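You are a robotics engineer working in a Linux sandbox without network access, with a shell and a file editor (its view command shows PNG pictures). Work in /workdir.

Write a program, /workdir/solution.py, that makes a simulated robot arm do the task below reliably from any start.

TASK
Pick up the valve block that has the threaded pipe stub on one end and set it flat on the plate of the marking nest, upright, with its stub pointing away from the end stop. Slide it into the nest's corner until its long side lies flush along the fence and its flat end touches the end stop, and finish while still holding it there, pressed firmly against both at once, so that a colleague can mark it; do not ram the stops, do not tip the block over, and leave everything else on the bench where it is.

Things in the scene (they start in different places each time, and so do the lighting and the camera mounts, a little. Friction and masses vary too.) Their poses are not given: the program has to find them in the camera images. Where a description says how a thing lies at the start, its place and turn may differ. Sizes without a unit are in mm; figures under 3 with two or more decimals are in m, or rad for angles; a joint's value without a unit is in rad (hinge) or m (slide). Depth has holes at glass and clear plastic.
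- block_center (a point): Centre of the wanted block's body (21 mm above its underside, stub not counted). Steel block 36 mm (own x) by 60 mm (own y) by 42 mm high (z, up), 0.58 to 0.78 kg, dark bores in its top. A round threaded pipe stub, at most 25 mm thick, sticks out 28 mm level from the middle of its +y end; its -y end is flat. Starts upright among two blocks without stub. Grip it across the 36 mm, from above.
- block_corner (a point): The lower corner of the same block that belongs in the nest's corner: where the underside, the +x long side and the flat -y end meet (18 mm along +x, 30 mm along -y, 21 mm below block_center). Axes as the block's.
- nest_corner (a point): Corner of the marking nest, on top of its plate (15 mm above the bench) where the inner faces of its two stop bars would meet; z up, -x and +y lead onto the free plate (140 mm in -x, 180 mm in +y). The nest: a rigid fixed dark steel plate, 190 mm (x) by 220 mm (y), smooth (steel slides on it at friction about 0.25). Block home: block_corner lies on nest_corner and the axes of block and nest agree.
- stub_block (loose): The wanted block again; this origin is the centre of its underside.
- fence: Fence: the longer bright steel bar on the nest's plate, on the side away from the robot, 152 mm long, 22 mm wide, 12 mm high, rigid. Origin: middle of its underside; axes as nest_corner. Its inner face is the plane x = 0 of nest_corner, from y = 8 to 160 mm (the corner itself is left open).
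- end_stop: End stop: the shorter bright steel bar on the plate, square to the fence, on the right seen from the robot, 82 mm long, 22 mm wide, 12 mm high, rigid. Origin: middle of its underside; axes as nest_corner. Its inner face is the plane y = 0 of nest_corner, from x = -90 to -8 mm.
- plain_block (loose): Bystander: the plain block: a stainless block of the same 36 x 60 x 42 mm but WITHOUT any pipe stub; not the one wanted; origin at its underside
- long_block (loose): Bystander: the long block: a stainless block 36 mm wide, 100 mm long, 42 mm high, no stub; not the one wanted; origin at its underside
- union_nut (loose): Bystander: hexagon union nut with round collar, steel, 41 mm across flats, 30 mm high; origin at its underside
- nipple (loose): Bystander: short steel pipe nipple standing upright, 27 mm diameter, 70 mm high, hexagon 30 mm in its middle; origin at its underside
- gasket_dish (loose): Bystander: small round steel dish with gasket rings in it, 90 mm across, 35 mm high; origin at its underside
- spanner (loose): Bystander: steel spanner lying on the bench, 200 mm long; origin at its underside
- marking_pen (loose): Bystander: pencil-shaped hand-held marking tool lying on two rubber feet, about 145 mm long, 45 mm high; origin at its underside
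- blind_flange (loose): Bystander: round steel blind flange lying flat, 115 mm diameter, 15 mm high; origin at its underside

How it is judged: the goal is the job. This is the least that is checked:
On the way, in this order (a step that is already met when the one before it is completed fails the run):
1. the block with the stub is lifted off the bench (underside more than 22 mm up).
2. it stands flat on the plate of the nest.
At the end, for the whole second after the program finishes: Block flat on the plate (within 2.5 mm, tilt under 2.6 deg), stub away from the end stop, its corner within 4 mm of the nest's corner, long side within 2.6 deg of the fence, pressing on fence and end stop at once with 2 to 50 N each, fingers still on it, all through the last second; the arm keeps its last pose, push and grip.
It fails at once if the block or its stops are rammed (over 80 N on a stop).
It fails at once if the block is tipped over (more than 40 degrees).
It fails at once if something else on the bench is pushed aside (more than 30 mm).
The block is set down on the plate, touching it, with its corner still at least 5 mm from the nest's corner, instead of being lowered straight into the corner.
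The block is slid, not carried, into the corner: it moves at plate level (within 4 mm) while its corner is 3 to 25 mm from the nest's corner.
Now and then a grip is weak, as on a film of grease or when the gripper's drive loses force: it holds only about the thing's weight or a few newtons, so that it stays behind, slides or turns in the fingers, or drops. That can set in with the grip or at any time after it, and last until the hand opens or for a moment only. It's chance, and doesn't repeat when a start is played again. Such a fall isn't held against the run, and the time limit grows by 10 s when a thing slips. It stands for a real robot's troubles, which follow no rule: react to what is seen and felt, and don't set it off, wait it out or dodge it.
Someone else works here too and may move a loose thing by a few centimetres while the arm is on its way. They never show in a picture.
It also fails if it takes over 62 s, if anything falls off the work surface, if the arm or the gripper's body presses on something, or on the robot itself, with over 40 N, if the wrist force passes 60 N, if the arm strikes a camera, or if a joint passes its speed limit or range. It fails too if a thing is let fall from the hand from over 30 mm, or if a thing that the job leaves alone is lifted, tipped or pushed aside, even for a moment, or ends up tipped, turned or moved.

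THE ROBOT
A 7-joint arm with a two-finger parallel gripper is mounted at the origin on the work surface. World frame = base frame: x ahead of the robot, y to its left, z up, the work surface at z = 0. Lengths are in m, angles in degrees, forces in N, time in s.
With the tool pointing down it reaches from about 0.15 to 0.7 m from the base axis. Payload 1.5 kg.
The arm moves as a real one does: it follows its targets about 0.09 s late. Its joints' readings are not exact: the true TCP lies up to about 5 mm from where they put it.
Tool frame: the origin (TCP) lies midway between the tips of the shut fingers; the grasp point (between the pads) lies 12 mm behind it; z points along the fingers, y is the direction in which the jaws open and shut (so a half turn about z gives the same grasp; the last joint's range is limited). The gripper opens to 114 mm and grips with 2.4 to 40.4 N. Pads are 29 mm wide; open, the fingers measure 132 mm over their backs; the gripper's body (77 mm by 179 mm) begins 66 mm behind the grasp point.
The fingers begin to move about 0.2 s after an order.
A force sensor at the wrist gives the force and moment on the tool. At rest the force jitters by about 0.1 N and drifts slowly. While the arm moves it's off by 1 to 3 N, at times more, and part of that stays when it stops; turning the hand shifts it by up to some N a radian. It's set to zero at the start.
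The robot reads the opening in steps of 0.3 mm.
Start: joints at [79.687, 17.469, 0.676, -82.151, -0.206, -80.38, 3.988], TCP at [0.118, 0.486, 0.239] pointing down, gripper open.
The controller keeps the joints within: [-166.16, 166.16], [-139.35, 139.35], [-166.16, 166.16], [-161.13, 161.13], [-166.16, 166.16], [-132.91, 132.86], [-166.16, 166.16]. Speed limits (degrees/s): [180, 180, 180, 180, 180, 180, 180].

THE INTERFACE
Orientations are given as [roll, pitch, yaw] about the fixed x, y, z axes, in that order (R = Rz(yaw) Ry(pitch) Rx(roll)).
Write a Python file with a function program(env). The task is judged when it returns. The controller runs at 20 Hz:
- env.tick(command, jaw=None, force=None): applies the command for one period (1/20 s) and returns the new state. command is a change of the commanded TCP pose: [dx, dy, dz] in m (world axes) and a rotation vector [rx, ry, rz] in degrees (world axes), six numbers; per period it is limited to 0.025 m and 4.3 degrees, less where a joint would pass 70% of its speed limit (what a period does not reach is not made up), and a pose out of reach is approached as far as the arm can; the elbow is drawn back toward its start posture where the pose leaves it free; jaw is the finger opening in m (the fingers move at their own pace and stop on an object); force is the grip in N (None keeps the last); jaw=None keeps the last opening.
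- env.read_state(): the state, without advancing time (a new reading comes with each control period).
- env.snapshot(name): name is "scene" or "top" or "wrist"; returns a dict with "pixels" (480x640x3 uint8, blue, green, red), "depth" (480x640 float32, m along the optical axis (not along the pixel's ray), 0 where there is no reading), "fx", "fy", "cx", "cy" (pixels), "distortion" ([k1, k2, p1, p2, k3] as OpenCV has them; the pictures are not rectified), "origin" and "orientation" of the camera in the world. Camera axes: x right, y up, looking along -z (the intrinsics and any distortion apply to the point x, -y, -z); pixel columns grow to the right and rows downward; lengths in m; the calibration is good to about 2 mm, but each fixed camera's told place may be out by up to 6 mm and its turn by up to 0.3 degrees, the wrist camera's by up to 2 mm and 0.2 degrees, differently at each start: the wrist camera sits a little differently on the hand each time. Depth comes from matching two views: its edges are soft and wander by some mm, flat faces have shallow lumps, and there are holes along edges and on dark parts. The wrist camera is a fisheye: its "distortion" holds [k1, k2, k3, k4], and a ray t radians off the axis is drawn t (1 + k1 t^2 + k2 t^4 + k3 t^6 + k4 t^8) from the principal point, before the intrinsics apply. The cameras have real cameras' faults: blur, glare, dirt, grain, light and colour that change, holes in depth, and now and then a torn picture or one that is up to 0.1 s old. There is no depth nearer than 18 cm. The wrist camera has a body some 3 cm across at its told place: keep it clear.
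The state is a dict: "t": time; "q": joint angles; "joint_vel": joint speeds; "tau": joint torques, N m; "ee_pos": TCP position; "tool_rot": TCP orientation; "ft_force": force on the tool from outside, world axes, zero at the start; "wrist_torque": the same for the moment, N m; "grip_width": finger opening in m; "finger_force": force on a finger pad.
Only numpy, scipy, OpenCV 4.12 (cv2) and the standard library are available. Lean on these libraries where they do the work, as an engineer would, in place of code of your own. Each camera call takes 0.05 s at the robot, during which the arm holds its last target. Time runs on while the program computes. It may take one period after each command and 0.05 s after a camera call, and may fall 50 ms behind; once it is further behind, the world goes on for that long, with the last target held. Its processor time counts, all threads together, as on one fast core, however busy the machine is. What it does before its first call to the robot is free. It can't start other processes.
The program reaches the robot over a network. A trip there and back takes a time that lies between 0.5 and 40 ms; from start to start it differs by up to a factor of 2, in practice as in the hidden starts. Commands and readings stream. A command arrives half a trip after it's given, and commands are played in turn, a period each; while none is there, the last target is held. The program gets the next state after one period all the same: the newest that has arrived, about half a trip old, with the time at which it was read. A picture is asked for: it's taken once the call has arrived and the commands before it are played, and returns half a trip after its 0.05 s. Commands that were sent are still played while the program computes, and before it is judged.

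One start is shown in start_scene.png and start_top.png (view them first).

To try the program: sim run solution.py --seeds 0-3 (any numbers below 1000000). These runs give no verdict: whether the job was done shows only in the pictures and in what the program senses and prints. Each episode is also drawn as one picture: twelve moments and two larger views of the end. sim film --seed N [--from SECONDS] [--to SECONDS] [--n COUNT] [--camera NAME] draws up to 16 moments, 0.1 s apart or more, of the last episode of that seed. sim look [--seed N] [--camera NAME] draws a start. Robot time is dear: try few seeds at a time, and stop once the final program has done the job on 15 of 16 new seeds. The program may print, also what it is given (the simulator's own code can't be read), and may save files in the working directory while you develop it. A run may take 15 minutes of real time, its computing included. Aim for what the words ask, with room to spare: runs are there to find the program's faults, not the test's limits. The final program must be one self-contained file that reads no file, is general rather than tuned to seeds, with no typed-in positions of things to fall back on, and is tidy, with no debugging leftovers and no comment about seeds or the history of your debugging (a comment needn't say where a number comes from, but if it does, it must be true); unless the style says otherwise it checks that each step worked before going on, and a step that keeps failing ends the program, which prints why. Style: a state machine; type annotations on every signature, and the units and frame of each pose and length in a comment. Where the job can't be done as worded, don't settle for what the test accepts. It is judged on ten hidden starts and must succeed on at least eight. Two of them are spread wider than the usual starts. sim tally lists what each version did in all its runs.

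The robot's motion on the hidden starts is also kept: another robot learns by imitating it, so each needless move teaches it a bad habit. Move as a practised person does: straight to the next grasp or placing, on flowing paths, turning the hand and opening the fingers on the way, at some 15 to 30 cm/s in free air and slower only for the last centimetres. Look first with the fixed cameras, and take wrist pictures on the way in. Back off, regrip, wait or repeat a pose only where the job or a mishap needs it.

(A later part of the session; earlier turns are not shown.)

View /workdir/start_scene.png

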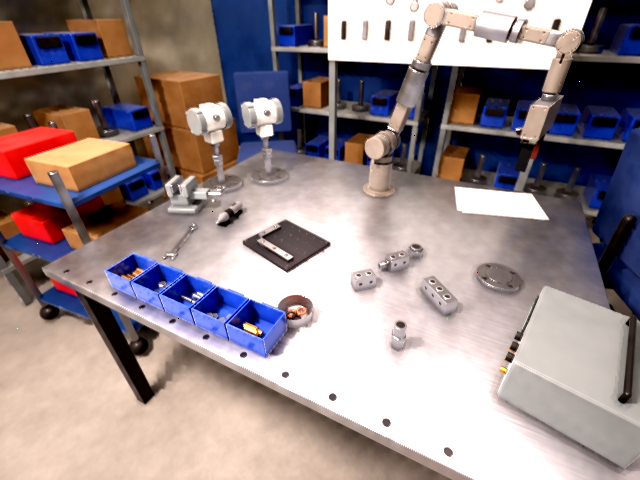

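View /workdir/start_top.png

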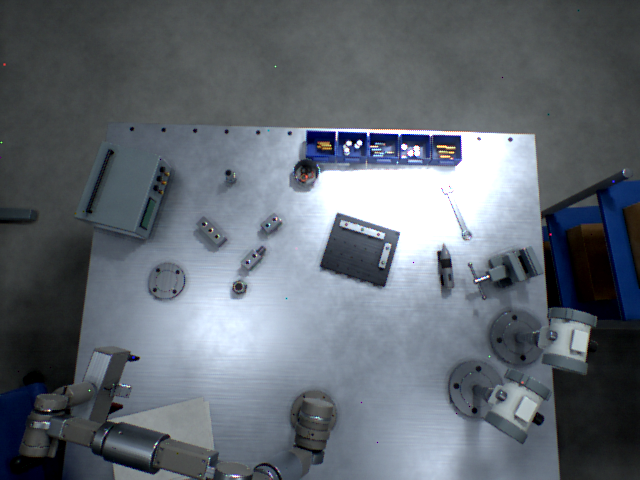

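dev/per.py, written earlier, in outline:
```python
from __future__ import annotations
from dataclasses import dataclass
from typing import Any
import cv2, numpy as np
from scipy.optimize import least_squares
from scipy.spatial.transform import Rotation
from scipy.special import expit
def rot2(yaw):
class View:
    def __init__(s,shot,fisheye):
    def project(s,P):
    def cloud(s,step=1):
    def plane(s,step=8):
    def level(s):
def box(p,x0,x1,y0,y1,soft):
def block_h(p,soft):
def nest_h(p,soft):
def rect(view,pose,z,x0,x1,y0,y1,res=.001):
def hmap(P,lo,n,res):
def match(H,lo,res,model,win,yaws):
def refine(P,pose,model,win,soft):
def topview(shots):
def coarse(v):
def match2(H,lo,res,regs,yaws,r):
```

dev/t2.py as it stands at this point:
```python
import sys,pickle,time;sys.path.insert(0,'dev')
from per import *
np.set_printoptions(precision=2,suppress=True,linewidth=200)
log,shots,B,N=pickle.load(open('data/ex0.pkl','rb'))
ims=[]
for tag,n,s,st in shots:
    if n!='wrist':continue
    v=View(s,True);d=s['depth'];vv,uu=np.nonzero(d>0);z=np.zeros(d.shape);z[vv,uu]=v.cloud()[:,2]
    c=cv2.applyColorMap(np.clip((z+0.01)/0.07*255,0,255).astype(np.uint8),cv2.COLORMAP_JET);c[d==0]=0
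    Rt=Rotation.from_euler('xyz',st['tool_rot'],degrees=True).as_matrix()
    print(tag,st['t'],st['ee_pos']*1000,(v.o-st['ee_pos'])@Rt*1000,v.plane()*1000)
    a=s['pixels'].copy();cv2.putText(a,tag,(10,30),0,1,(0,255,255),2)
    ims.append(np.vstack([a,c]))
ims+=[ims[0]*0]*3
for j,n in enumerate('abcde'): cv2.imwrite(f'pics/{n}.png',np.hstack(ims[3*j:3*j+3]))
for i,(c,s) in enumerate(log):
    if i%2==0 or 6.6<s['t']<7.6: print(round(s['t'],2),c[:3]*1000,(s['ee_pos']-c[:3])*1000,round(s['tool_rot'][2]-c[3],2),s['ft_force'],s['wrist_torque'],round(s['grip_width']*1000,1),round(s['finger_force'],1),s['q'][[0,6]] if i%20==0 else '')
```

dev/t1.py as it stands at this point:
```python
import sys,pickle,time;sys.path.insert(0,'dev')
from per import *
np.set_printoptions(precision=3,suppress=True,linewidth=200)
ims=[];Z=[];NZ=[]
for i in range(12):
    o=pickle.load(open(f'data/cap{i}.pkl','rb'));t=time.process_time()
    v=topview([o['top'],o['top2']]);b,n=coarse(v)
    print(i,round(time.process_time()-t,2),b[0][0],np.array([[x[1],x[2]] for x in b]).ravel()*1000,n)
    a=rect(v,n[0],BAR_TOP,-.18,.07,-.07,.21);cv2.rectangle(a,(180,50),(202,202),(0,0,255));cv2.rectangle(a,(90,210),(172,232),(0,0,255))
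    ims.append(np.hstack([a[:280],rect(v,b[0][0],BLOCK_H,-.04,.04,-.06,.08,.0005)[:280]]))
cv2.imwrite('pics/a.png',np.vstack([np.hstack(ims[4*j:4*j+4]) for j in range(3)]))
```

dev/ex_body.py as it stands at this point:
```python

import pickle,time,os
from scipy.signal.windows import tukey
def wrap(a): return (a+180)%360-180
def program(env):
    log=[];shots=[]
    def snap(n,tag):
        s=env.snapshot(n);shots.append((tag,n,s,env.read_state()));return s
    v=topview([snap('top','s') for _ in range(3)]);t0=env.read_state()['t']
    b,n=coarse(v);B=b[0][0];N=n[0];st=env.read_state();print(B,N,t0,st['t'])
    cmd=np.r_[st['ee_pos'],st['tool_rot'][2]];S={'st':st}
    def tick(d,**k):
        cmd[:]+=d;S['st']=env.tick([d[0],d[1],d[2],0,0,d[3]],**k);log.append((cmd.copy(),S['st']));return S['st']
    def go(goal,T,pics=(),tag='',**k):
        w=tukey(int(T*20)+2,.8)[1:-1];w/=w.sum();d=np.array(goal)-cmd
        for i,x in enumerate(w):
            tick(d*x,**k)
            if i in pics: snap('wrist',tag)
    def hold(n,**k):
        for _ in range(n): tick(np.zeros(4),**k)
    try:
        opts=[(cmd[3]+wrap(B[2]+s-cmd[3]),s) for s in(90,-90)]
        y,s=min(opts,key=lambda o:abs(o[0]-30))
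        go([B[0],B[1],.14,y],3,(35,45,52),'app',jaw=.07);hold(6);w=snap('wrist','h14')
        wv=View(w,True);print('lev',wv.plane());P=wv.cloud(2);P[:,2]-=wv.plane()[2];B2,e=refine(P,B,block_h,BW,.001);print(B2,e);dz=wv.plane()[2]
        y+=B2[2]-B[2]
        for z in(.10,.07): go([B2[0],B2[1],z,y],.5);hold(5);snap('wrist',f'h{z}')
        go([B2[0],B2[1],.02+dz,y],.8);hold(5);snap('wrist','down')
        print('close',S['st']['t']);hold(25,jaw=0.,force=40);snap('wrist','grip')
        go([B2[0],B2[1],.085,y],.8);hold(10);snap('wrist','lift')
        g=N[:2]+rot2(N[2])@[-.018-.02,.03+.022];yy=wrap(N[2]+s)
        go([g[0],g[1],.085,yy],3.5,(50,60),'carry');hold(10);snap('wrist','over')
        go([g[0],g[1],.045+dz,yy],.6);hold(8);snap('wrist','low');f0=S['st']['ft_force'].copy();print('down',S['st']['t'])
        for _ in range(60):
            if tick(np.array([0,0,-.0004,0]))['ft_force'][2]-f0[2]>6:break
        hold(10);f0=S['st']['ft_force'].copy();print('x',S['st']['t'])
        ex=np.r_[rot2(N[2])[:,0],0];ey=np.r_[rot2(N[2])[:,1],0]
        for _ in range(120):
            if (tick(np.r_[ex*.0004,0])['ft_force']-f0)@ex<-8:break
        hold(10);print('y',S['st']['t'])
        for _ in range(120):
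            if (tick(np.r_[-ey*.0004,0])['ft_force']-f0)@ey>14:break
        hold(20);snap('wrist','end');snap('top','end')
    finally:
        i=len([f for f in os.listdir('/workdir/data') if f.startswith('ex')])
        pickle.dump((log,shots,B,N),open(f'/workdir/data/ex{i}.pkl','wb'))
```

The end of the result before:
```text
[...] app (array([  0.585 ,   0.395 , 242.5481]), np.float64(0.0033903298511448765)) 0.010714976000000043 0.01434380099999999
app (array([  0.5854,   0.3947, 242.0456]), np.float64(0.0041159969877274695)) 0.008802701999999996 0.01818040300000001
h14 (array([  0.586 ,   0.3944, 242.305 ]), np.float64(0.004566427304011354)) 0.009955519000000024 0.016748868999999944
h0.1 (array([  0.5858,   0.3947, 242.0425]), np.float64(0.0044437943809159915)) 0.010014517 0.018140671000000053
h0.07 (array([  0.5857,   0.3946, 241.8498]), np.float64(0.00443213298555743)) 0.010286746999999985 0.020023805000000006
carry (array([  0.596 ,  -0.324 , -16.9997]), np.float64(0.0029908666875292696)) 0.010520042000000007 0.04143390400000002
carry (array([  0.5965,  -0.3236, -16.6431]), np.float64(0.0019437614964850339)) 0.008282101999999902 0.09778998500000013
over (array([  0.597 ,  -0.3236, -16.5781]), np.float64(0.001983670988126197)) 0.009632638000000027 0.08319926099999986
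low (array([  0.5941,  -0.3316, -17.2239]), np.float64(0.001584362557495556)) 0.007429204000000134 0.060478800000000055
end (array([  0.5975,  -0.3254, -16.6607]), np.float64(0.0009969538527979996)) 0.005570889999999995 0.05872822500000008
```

```bash
cd /workdir; cat > dev/t4.py <<'E'
import sys,pickle,time;sys.path.insert(0,'dev')
from per import *
log,shots,B,N=pickle.load(open('data/ex0.pkl','rb'))
ims=[]
for tag,n,s,st in shots:
    if n=='wrist' and tag in('grip','over','low','end'):
        a=cv2.resize(cv2.convertScaleAbs(s['pixels'][150:430,270:500],alpha=2),None,fx=2,fy=2,interpolation=cv2.INTER_CUBIC);cv2.putText(a,tag,(10,30),0,1,(0,255,255),2);ims.append(a)
cv2.imwrite('pics/a.png',np.hstack(ims))
E
python3 dev/t4.py
```

View /workdir/pics/a.png

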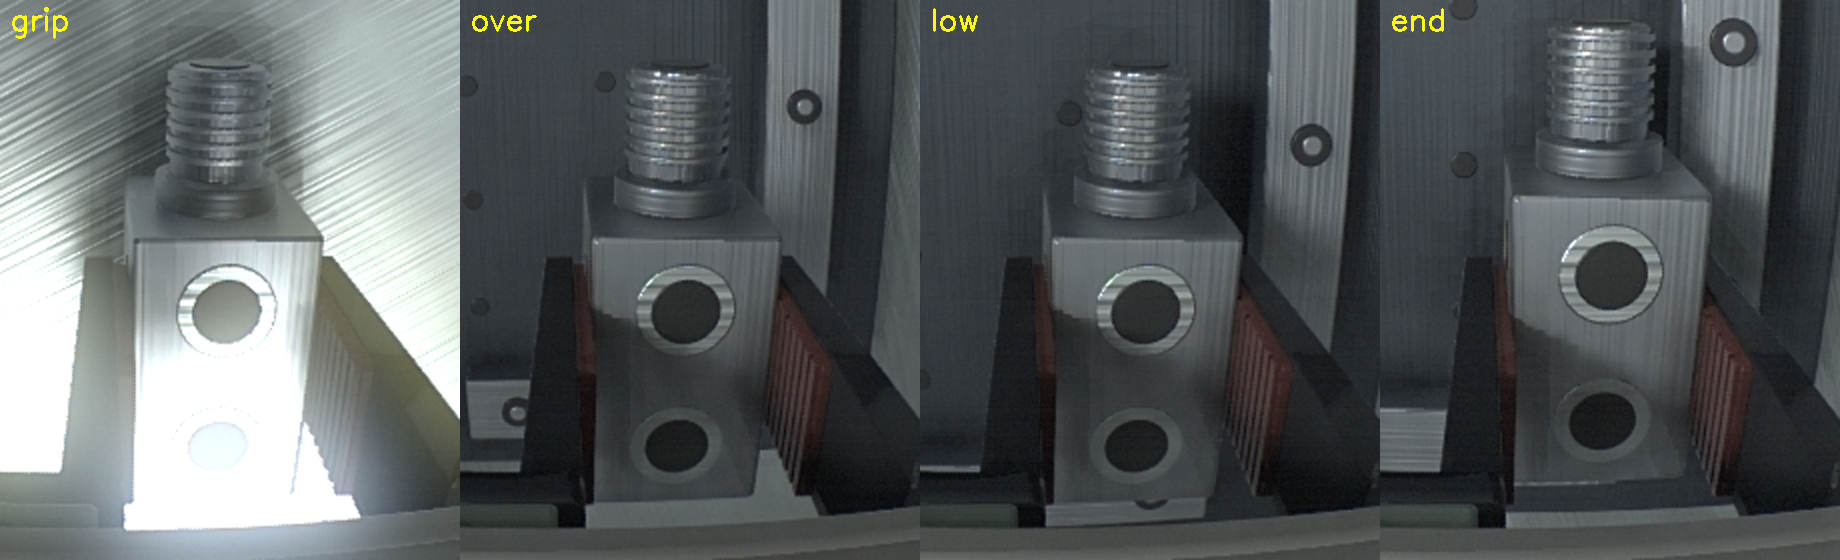

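```bash
cd /workdir; python3 - <<'E'
s=open('dev/ex_body.py').read()
a=s.index("        for z in(.10,.07)");b=s.index("    finally:")
s=s[:a]+'''        go([B2[0],B2[1],.1,y],.6)
        for rep in range(4):
            for sg in(1,-1):
                for i in range(9):
                    tick(np.array([0,0,sg*.005,0]));tick(np.array([0,0,sg*.005,0]));w=env.snapshot('wrist');st=env.read_state()
                    w['pixels']=w['pixels'][::2,::2];shots.append((f'v{sg}','wrist',w,st))
        go([B2[0],B2[1],.028+dz,y],1.);hold(5)
        for rep in range(2):
            hold(16,jaw=0.,force=40.4);z0=S['st']['ee_pos'][2]
            for _ in range(60):
                st=tick(np.array([0,0,-.0003,0]))
                if st['ft_force'][2]>35 or z0-st['ee_pos'][2]>.005:break
            print(rep,st['ft_force'],z0-st['ee_pos'][2],st['finger_force'])
            hold(10,jaw=.06);go([B2[0],B2[1],.028+dz,y],.5)
'''+s[b:]
open('dev/ex_body2.py','w').write(s)
E
cat dev/per.py dev/ex_body2.py > dev/ex.py; sim run dev/ex.py --seeds 2
cat > dev/t5.py <<'E'
import sys,pickle,time;sys.path.insert(0,'dev')
from per import *
np.set_printoptions(precision=2,suppress=True,linewidth=200)
log,shots,B,N=pickle.load(open('data/ex1.pkl','rb'))
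print([(t,round(View(s,True).plane()[2]*1000,1),round((s['origin'][2]-st['ee_pos'][2])*1000,1)) for t,n,s,st in shots if n=='wrist'])
for c,s in log[-190::3]: print(round(s['t'],2),round(c[2]*1000,1),round(s['ee_pos'][2]*1000,2),s['ft_force'],round(s['grip_width']*1000,1),round(s['finger_force'],1))
log,shots,B,N=pickle.load(open('data/ex0.pkl','rb'))
v=View([s for t,n,s,st in shots if t=='over'][0],True);v.level();P=v.cloud();p=(P[:,:2]-[.597,-.3236])@rot2(-16.58)
for lo,hi in((.012,.018),(.025,.03)):
    m=(P[:,2]>lo)&(P[:,2]<hi)&(abs(p)<.22).all(1);print(np.percentile(p[m],[.1,99.9],axis=0)*1000)
E
python3 dev/t5.py | sed 's/np.float64//g'
```

```text
seed 2: stopped at 26.56 s: the program stopped with an error, or used up its computing time (26.56 s, 0.32 s of it while the program computed)
  peaks (forces smoothed over 0.04 s; joint_speed as a share of its limit): {'wrist_N': 35.81, 'joint_speed': 0.31}; upsets: ['stub_block was moved 19 mm at 2.7 s']
  printed:
    Traceback (most recent call last):
      File "/workdir/dev/ex.py", line 154, in program
        pickle.dump((log,shots,B,N),open(f'/workdir/data/ex{i}.pkl','wb'))
        ~~~~~~~~~~~^^^^^^^^^^^^^^^^^^^^^^^^^^^^^^^^^^^^^^^^^^^^^^^^^^^^^^^
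    OSError: [Errno 27] File too large
    [ 0.62644343  0.25095868 89.22545074] [ 0.62467343 -0.34340559 15.00511425] 0.1667 0.4833
    lev [-0.00238963 -0.00342428 -0.00522242]
    [ 0.63710526  0.245784   92.49466689] 0.004670255241345978
    0 [-9.15782026 -2.11561652 34.26758137] 0.00040535014360094934 40.400617718696594
    1 [-2.22061115 -1.15227494 10.29592205] 0.005264515967672433 40.40878415107727
seed 2 drawn, picture: /workdir/pics/film_14_2.png
1 run
Traceback (most recent call last):
  File "/workdir/dev/t5.py", line 4, in <module>
    log,shots,B,N=pickle.load(open('data/ex1.pkl','rb'))
                  ~~~~~~~~~~~^^^^^^^^^^^^^^^^^^^^^^^^^^^
_pickle.UnpicklingError: pickle data was truncated
```

```bash
cd /workdir; ls -la data/ex1.pkl; sim tally; cat > dev/t5.py <<'E'
import sys,pickle,time;sys.path.insert(0,'dev')
from per import *
np.set_printoptions(precision=2,suppress=True,linewidth=200)
u=pickle._Unpickler(open('data/ex1.pkl','rb'))
try:u.load()
except Exception as e: print(e)
L=[x for x in u.memo.values() if isinstance(x,tuple)]
log=[x for x in L if len(x)==2 and isinstance(x[1],dict) and 'ee_pos' in x[1]]
shots=[x for x in L if len(x)==4 and isinstance(x[2],dict) and 'depth' in x[2]]
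print([(t,round(View(s,True).plane()[2]*1000,1),round((s['origin'][2]-st['ee_pos'][2])*1000,1)) for t,n,s,st in shots if n=='wrist'])
for c,s in log[-190::3]: print(round(s['t'],2),round(c[2]*1000,1),round(s['ee_pos'][2]*1000,2),s['ft_force'],round(s['grip_width']*1000,1),round(s['finger_force'],1))
log,shots,B,N=pickle.load(open('data/ex0.pkl','rb'))
v=View([s for t,n,s,st in shots if t=='over'][0],True);v.level();P=v.cloud();p=(P[:,:2]-[.597,-.3236])@rot2(-16.58)
for lo,hi in((.012,.018),(.025,.03)):
    m=(P[:,2]>lo)&(P[:,2]<hi)&(abs(p)<.22).all(1);print(np.percentile(p[m],[.1,99.9],axis=0)*1000)
E
python3 dev/t5.py | sed 's/np.float64//g'
```

```text
-rw-r--r-- 1 agent agent 67108864 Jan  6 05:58 data/ex1.pkl
version 1, dev/cap.py: 4 runs, on seeds 0-3; peak wrist force 0 N, highest fall 0 mm, largest shift of a thing to be left alone 0 mm
version 2, dev/cap.py: 8 runs, on seeds 4-11; peak wrist force 0 N, highest fall 0 mm, largest shift of a thing to be left alone 0 mm
version 3, dev/ex.py: 1 runs, on seeds 1; peak wrist force 19 N, highest fall 0 mm, largest shift of a thing to be left alone 0 mm
version 4, dev/ex.py: 1 runs, on seeds 2; peak wrist force 36 N, highest fall 0 mm, largest shift of a thing to be left alone 0 mm
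The program as it stands hasn't run.

[('app', (-4.8), (166.8)), ('app', (-5.1), (166.1)), ('app', (-5.2), (165.1)), ('h14', (-5.2), (164.3)), ('v1', (-5.1), (162.8)), ('v1', (-5.2), (157.8)), ('v1', (-5.2), (159.3)), ('v1', (-5.2), (159.5)), ('v1', (-5.2), (160.2)), ('v1', (-5.2), (160.4)), ('v1', (-5.3), (159.5)), ('v1', (-5.3), (160.4)), ('v1', (-5.3), (160.3)), ('v-1', (-5.3), (168.5)), ('v-1', (-5.3), (169.5)), ('v-1', (-5.2), (168.7)), ('v-1', (-5.3), (168.9)), ('v-1', (-5.2), (169.1)), ('v-1', (-5.2), (169.2)), ('v-1', (-5.2), (168.3)), ('v-1', (-5.2), (168.0)), ('v-1', (-5.1), (168.7)), ('v1', (-5.1), (162.6)), ('v1', (-5.1), (158.3)), ('v1', (-5.2), (159.2)), ('v1', (-5.2), (159.6)), ('v1', (-5.2), (159.5)), ('v1', (-5.2), (160.4)), ('v1', (-5.2), (160.2)), ('v1', (-5.3), (159.7)), ('v1', (-5.3), (160.0)), ('v-1', (-5.3), (167.9)), ('v-1', (-5.3), (169.5)), ('v-1', (-5.2), (168.8)), ('v-1', (-5.2), (169.6)), ('v-1', (-5.2), (168.7)), ('v-1', (-5.2), (168.5)), ('v-1', (-5.1), (169.1)), ('v-1', (-5.1), (168.0))]
17.11 23.8 29.42 [-1.02  0.13 -0.39] 70.0 0.0
17.26 22.8 24.83 [-1.04 -0.4  -0.01] 70.0 0.0
17.41 22.8 24.81 [-1.19 -0.35  0.04] 70.0 0.0
17.56 22.8 24.85 [-0.97 -0.43  0.24] 70.0 0.0
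17.71 22.8 24.84 [-1.01 -0.78 -0.01] 68.3 0.0
17.86 22.8 24.83 [-1.14 -0.45  0.18] 53.2 0.0
18.01 22.8 24.78 [-1.11 -2.04  0.67] 36.4 0.2
18.16 22.8 24.78 [-0.57 -1.45  0.33] 35.7 40.4
18.31 22.5 24.77 [-0.76 -0.88  0.55] 35.7 40.4
18.46 21.6 24.76 [-0.95 -0.71  1.38] 35.7 40.4
18.61 20.7 24.74 [-1.8  -0.8   3.47] 35.7 40.4
18.76 19.8 24.7 [-3.1  -1.13  7.08] 35.7 40.4
18.91 18.9 24.68 [-3.57 -1.43  8.79] 35.7 40.4
19.06 18.0 24.66 [-4.28 -1.53 10.67] 35.7 40.4
19.21 17.1 24.64 [-4.86 -1.69 12.48] 35.7 40.4
19.36 16.2 24.62 [-4.77 -1.68 13.58] 35.7 40.4
19.51 15.3 24.6 [-5.12 -1.93 15.58] 35.7 40.4
19.66 14.4 24.58 [-5.61 -2.16 17.17] 35.7 40.4
19.81 13.5 24.56 [-6.3  -2.31 18.71] 35.7 40.4
19.96 12.6 24.54 [-5.8  -2.23 20.32] 35.7 40.4
20.11 11.7 24.52 [-6.61 -2.47 22.08] 35.7 40.4
20.26 10.8 24.5 [-6.46 -2.15 23.52] 35.7 40.4
20.41 9.9 24.49 [-6.85 -2.43 25.11] 35.7 40.4
20.56 9.0 24.46 [-7.54 -2.47 27.14] 35.7 40.4
20.71 8.1 24.44 [-8.22 -2.44 28.86] 35.7 40.4
20.86 7.2 24.42 [-9.08 -2.62 30.62] 35.7 40.4
21.01 6.3 24.39 [-7.34 -1.61 31.4 ] 35.7 40.4
21.16 5.4 24.37 [-8.54 -1.98 33.26] 35.7 40.4
21.31 4.8 24.36 [-9.5  -2.09 34.62] 35.7 40.4
21.46 4.8 24.36 [-9.57 -2.25 34.82] 35.7 40.4
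21.61 4.8 7.3 [-2.12 -2.43 -1.25] 47.0 0.0
21.76 4.8 5.14 [-1.4  -0.58  0.02] 59.0 0.0
21.91 8.4 5.02 [-0.82 -0.94  0.75] 60.0 0.0
22.06 16.5 6.36 [-0.47 -1.03 -0.31] 60.0 0.0
22.21 22.4 17.03 [-0.7  -0.86  0.75] 60.0 0.0
22.36 22.8 23.28 [-0.92 -0.51  0.18] 60.0 0.0
22.51 22.8 24.0 [-1.11 -0.67 -0.09] 58.3 0.0
22.66 22.8 24.44 [-1.08 -0.77 -0.15] 43.2 0.0
22.81 22.8 24.6 [-0.26 -1.1  -1.24] 35.7 40.4
22.96 22.8 24.59 [-0.26 -0.79 -1.36] 35.7 40.4
23.11 22.5 24.59 [-0.08 -0.65 -1.21] 35.7 40.4
23.26 21.6 24.59 [-0.32 -0.3  -1.1 ] 35.7 40.4
23.41 20.7 24.58 [-1.09 -0.57 -0.51] 35.7 40.4
23.56 19.8 24.59 [-1.15 -0.8  -0.44] 35.7 40.4
23.71 18.9 24.57 [-2.04 -0.87  0.92] 35.7 40.4
23.86 18.0 24.51 [-3.4  -1.57  5.44] 35.7 40.4
24.01 17.1 24.46 [-3.71 -1.49  7.29] 35.7 40.4
24.16 16.2 24.43 [-3.69 -1.47  8.24] 35.7 40.4
24.31 15.3 24.38 [-4.03 -1.76  9.12] 35.7 40.4
24.46 14.4 24.24 [-3.92 -1.8   9.67] 35.7 40.4
24.61 13.5 23.94 [-3.84 -1.77  9.39] 35.7 40.4
24.76 12.6 23.29 [-3.48 -1.56  9.51] 35.7 40.4
24.91 11.7 22.62 [-3.23 -1.23  9.83] 35.7 40.4
25.06 10.8 21.91 [-3.01 -1.35  9.85] 35.7 40.4
25.21 9.9 21.16 [-2.54 -1.17  9.88] 35.7 40.4
25.36 9.0 20.39 [-2.62 -1.19  9.86] 35.7 40.4
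25.51 8.1 19.6 [-2.45 -1.   10.28] 35.7 40.4
25.66 7.8 18.87 [-2.05 -0.89 10.29] 35.7 40.4
25.81 7.8 17.04 [-1.32 -0.12  0.68] 37.7 0.0
25.96 7.8 11.71 [-1.2  -0.49  0.16] 52.8 0.0
26.11 8.1 10.23 [-1.05 -0.78  0.19] 59.7 0.0
26.26 13.0 10.12 [-1.2  -0.75  0.04] 60.0 0.0
26.41 19.8 11.35 [-1.01 -0.56 -0.43] 60.0 0.0
26.56 22.8 19.74 [-1.19 -0.72  0.05] 60.0 0.0
[[-146.18   -6.33]
 [ 169.86  212.82]]
[[ -1.88  27.73]
 [ 20.64 157.68]]
```

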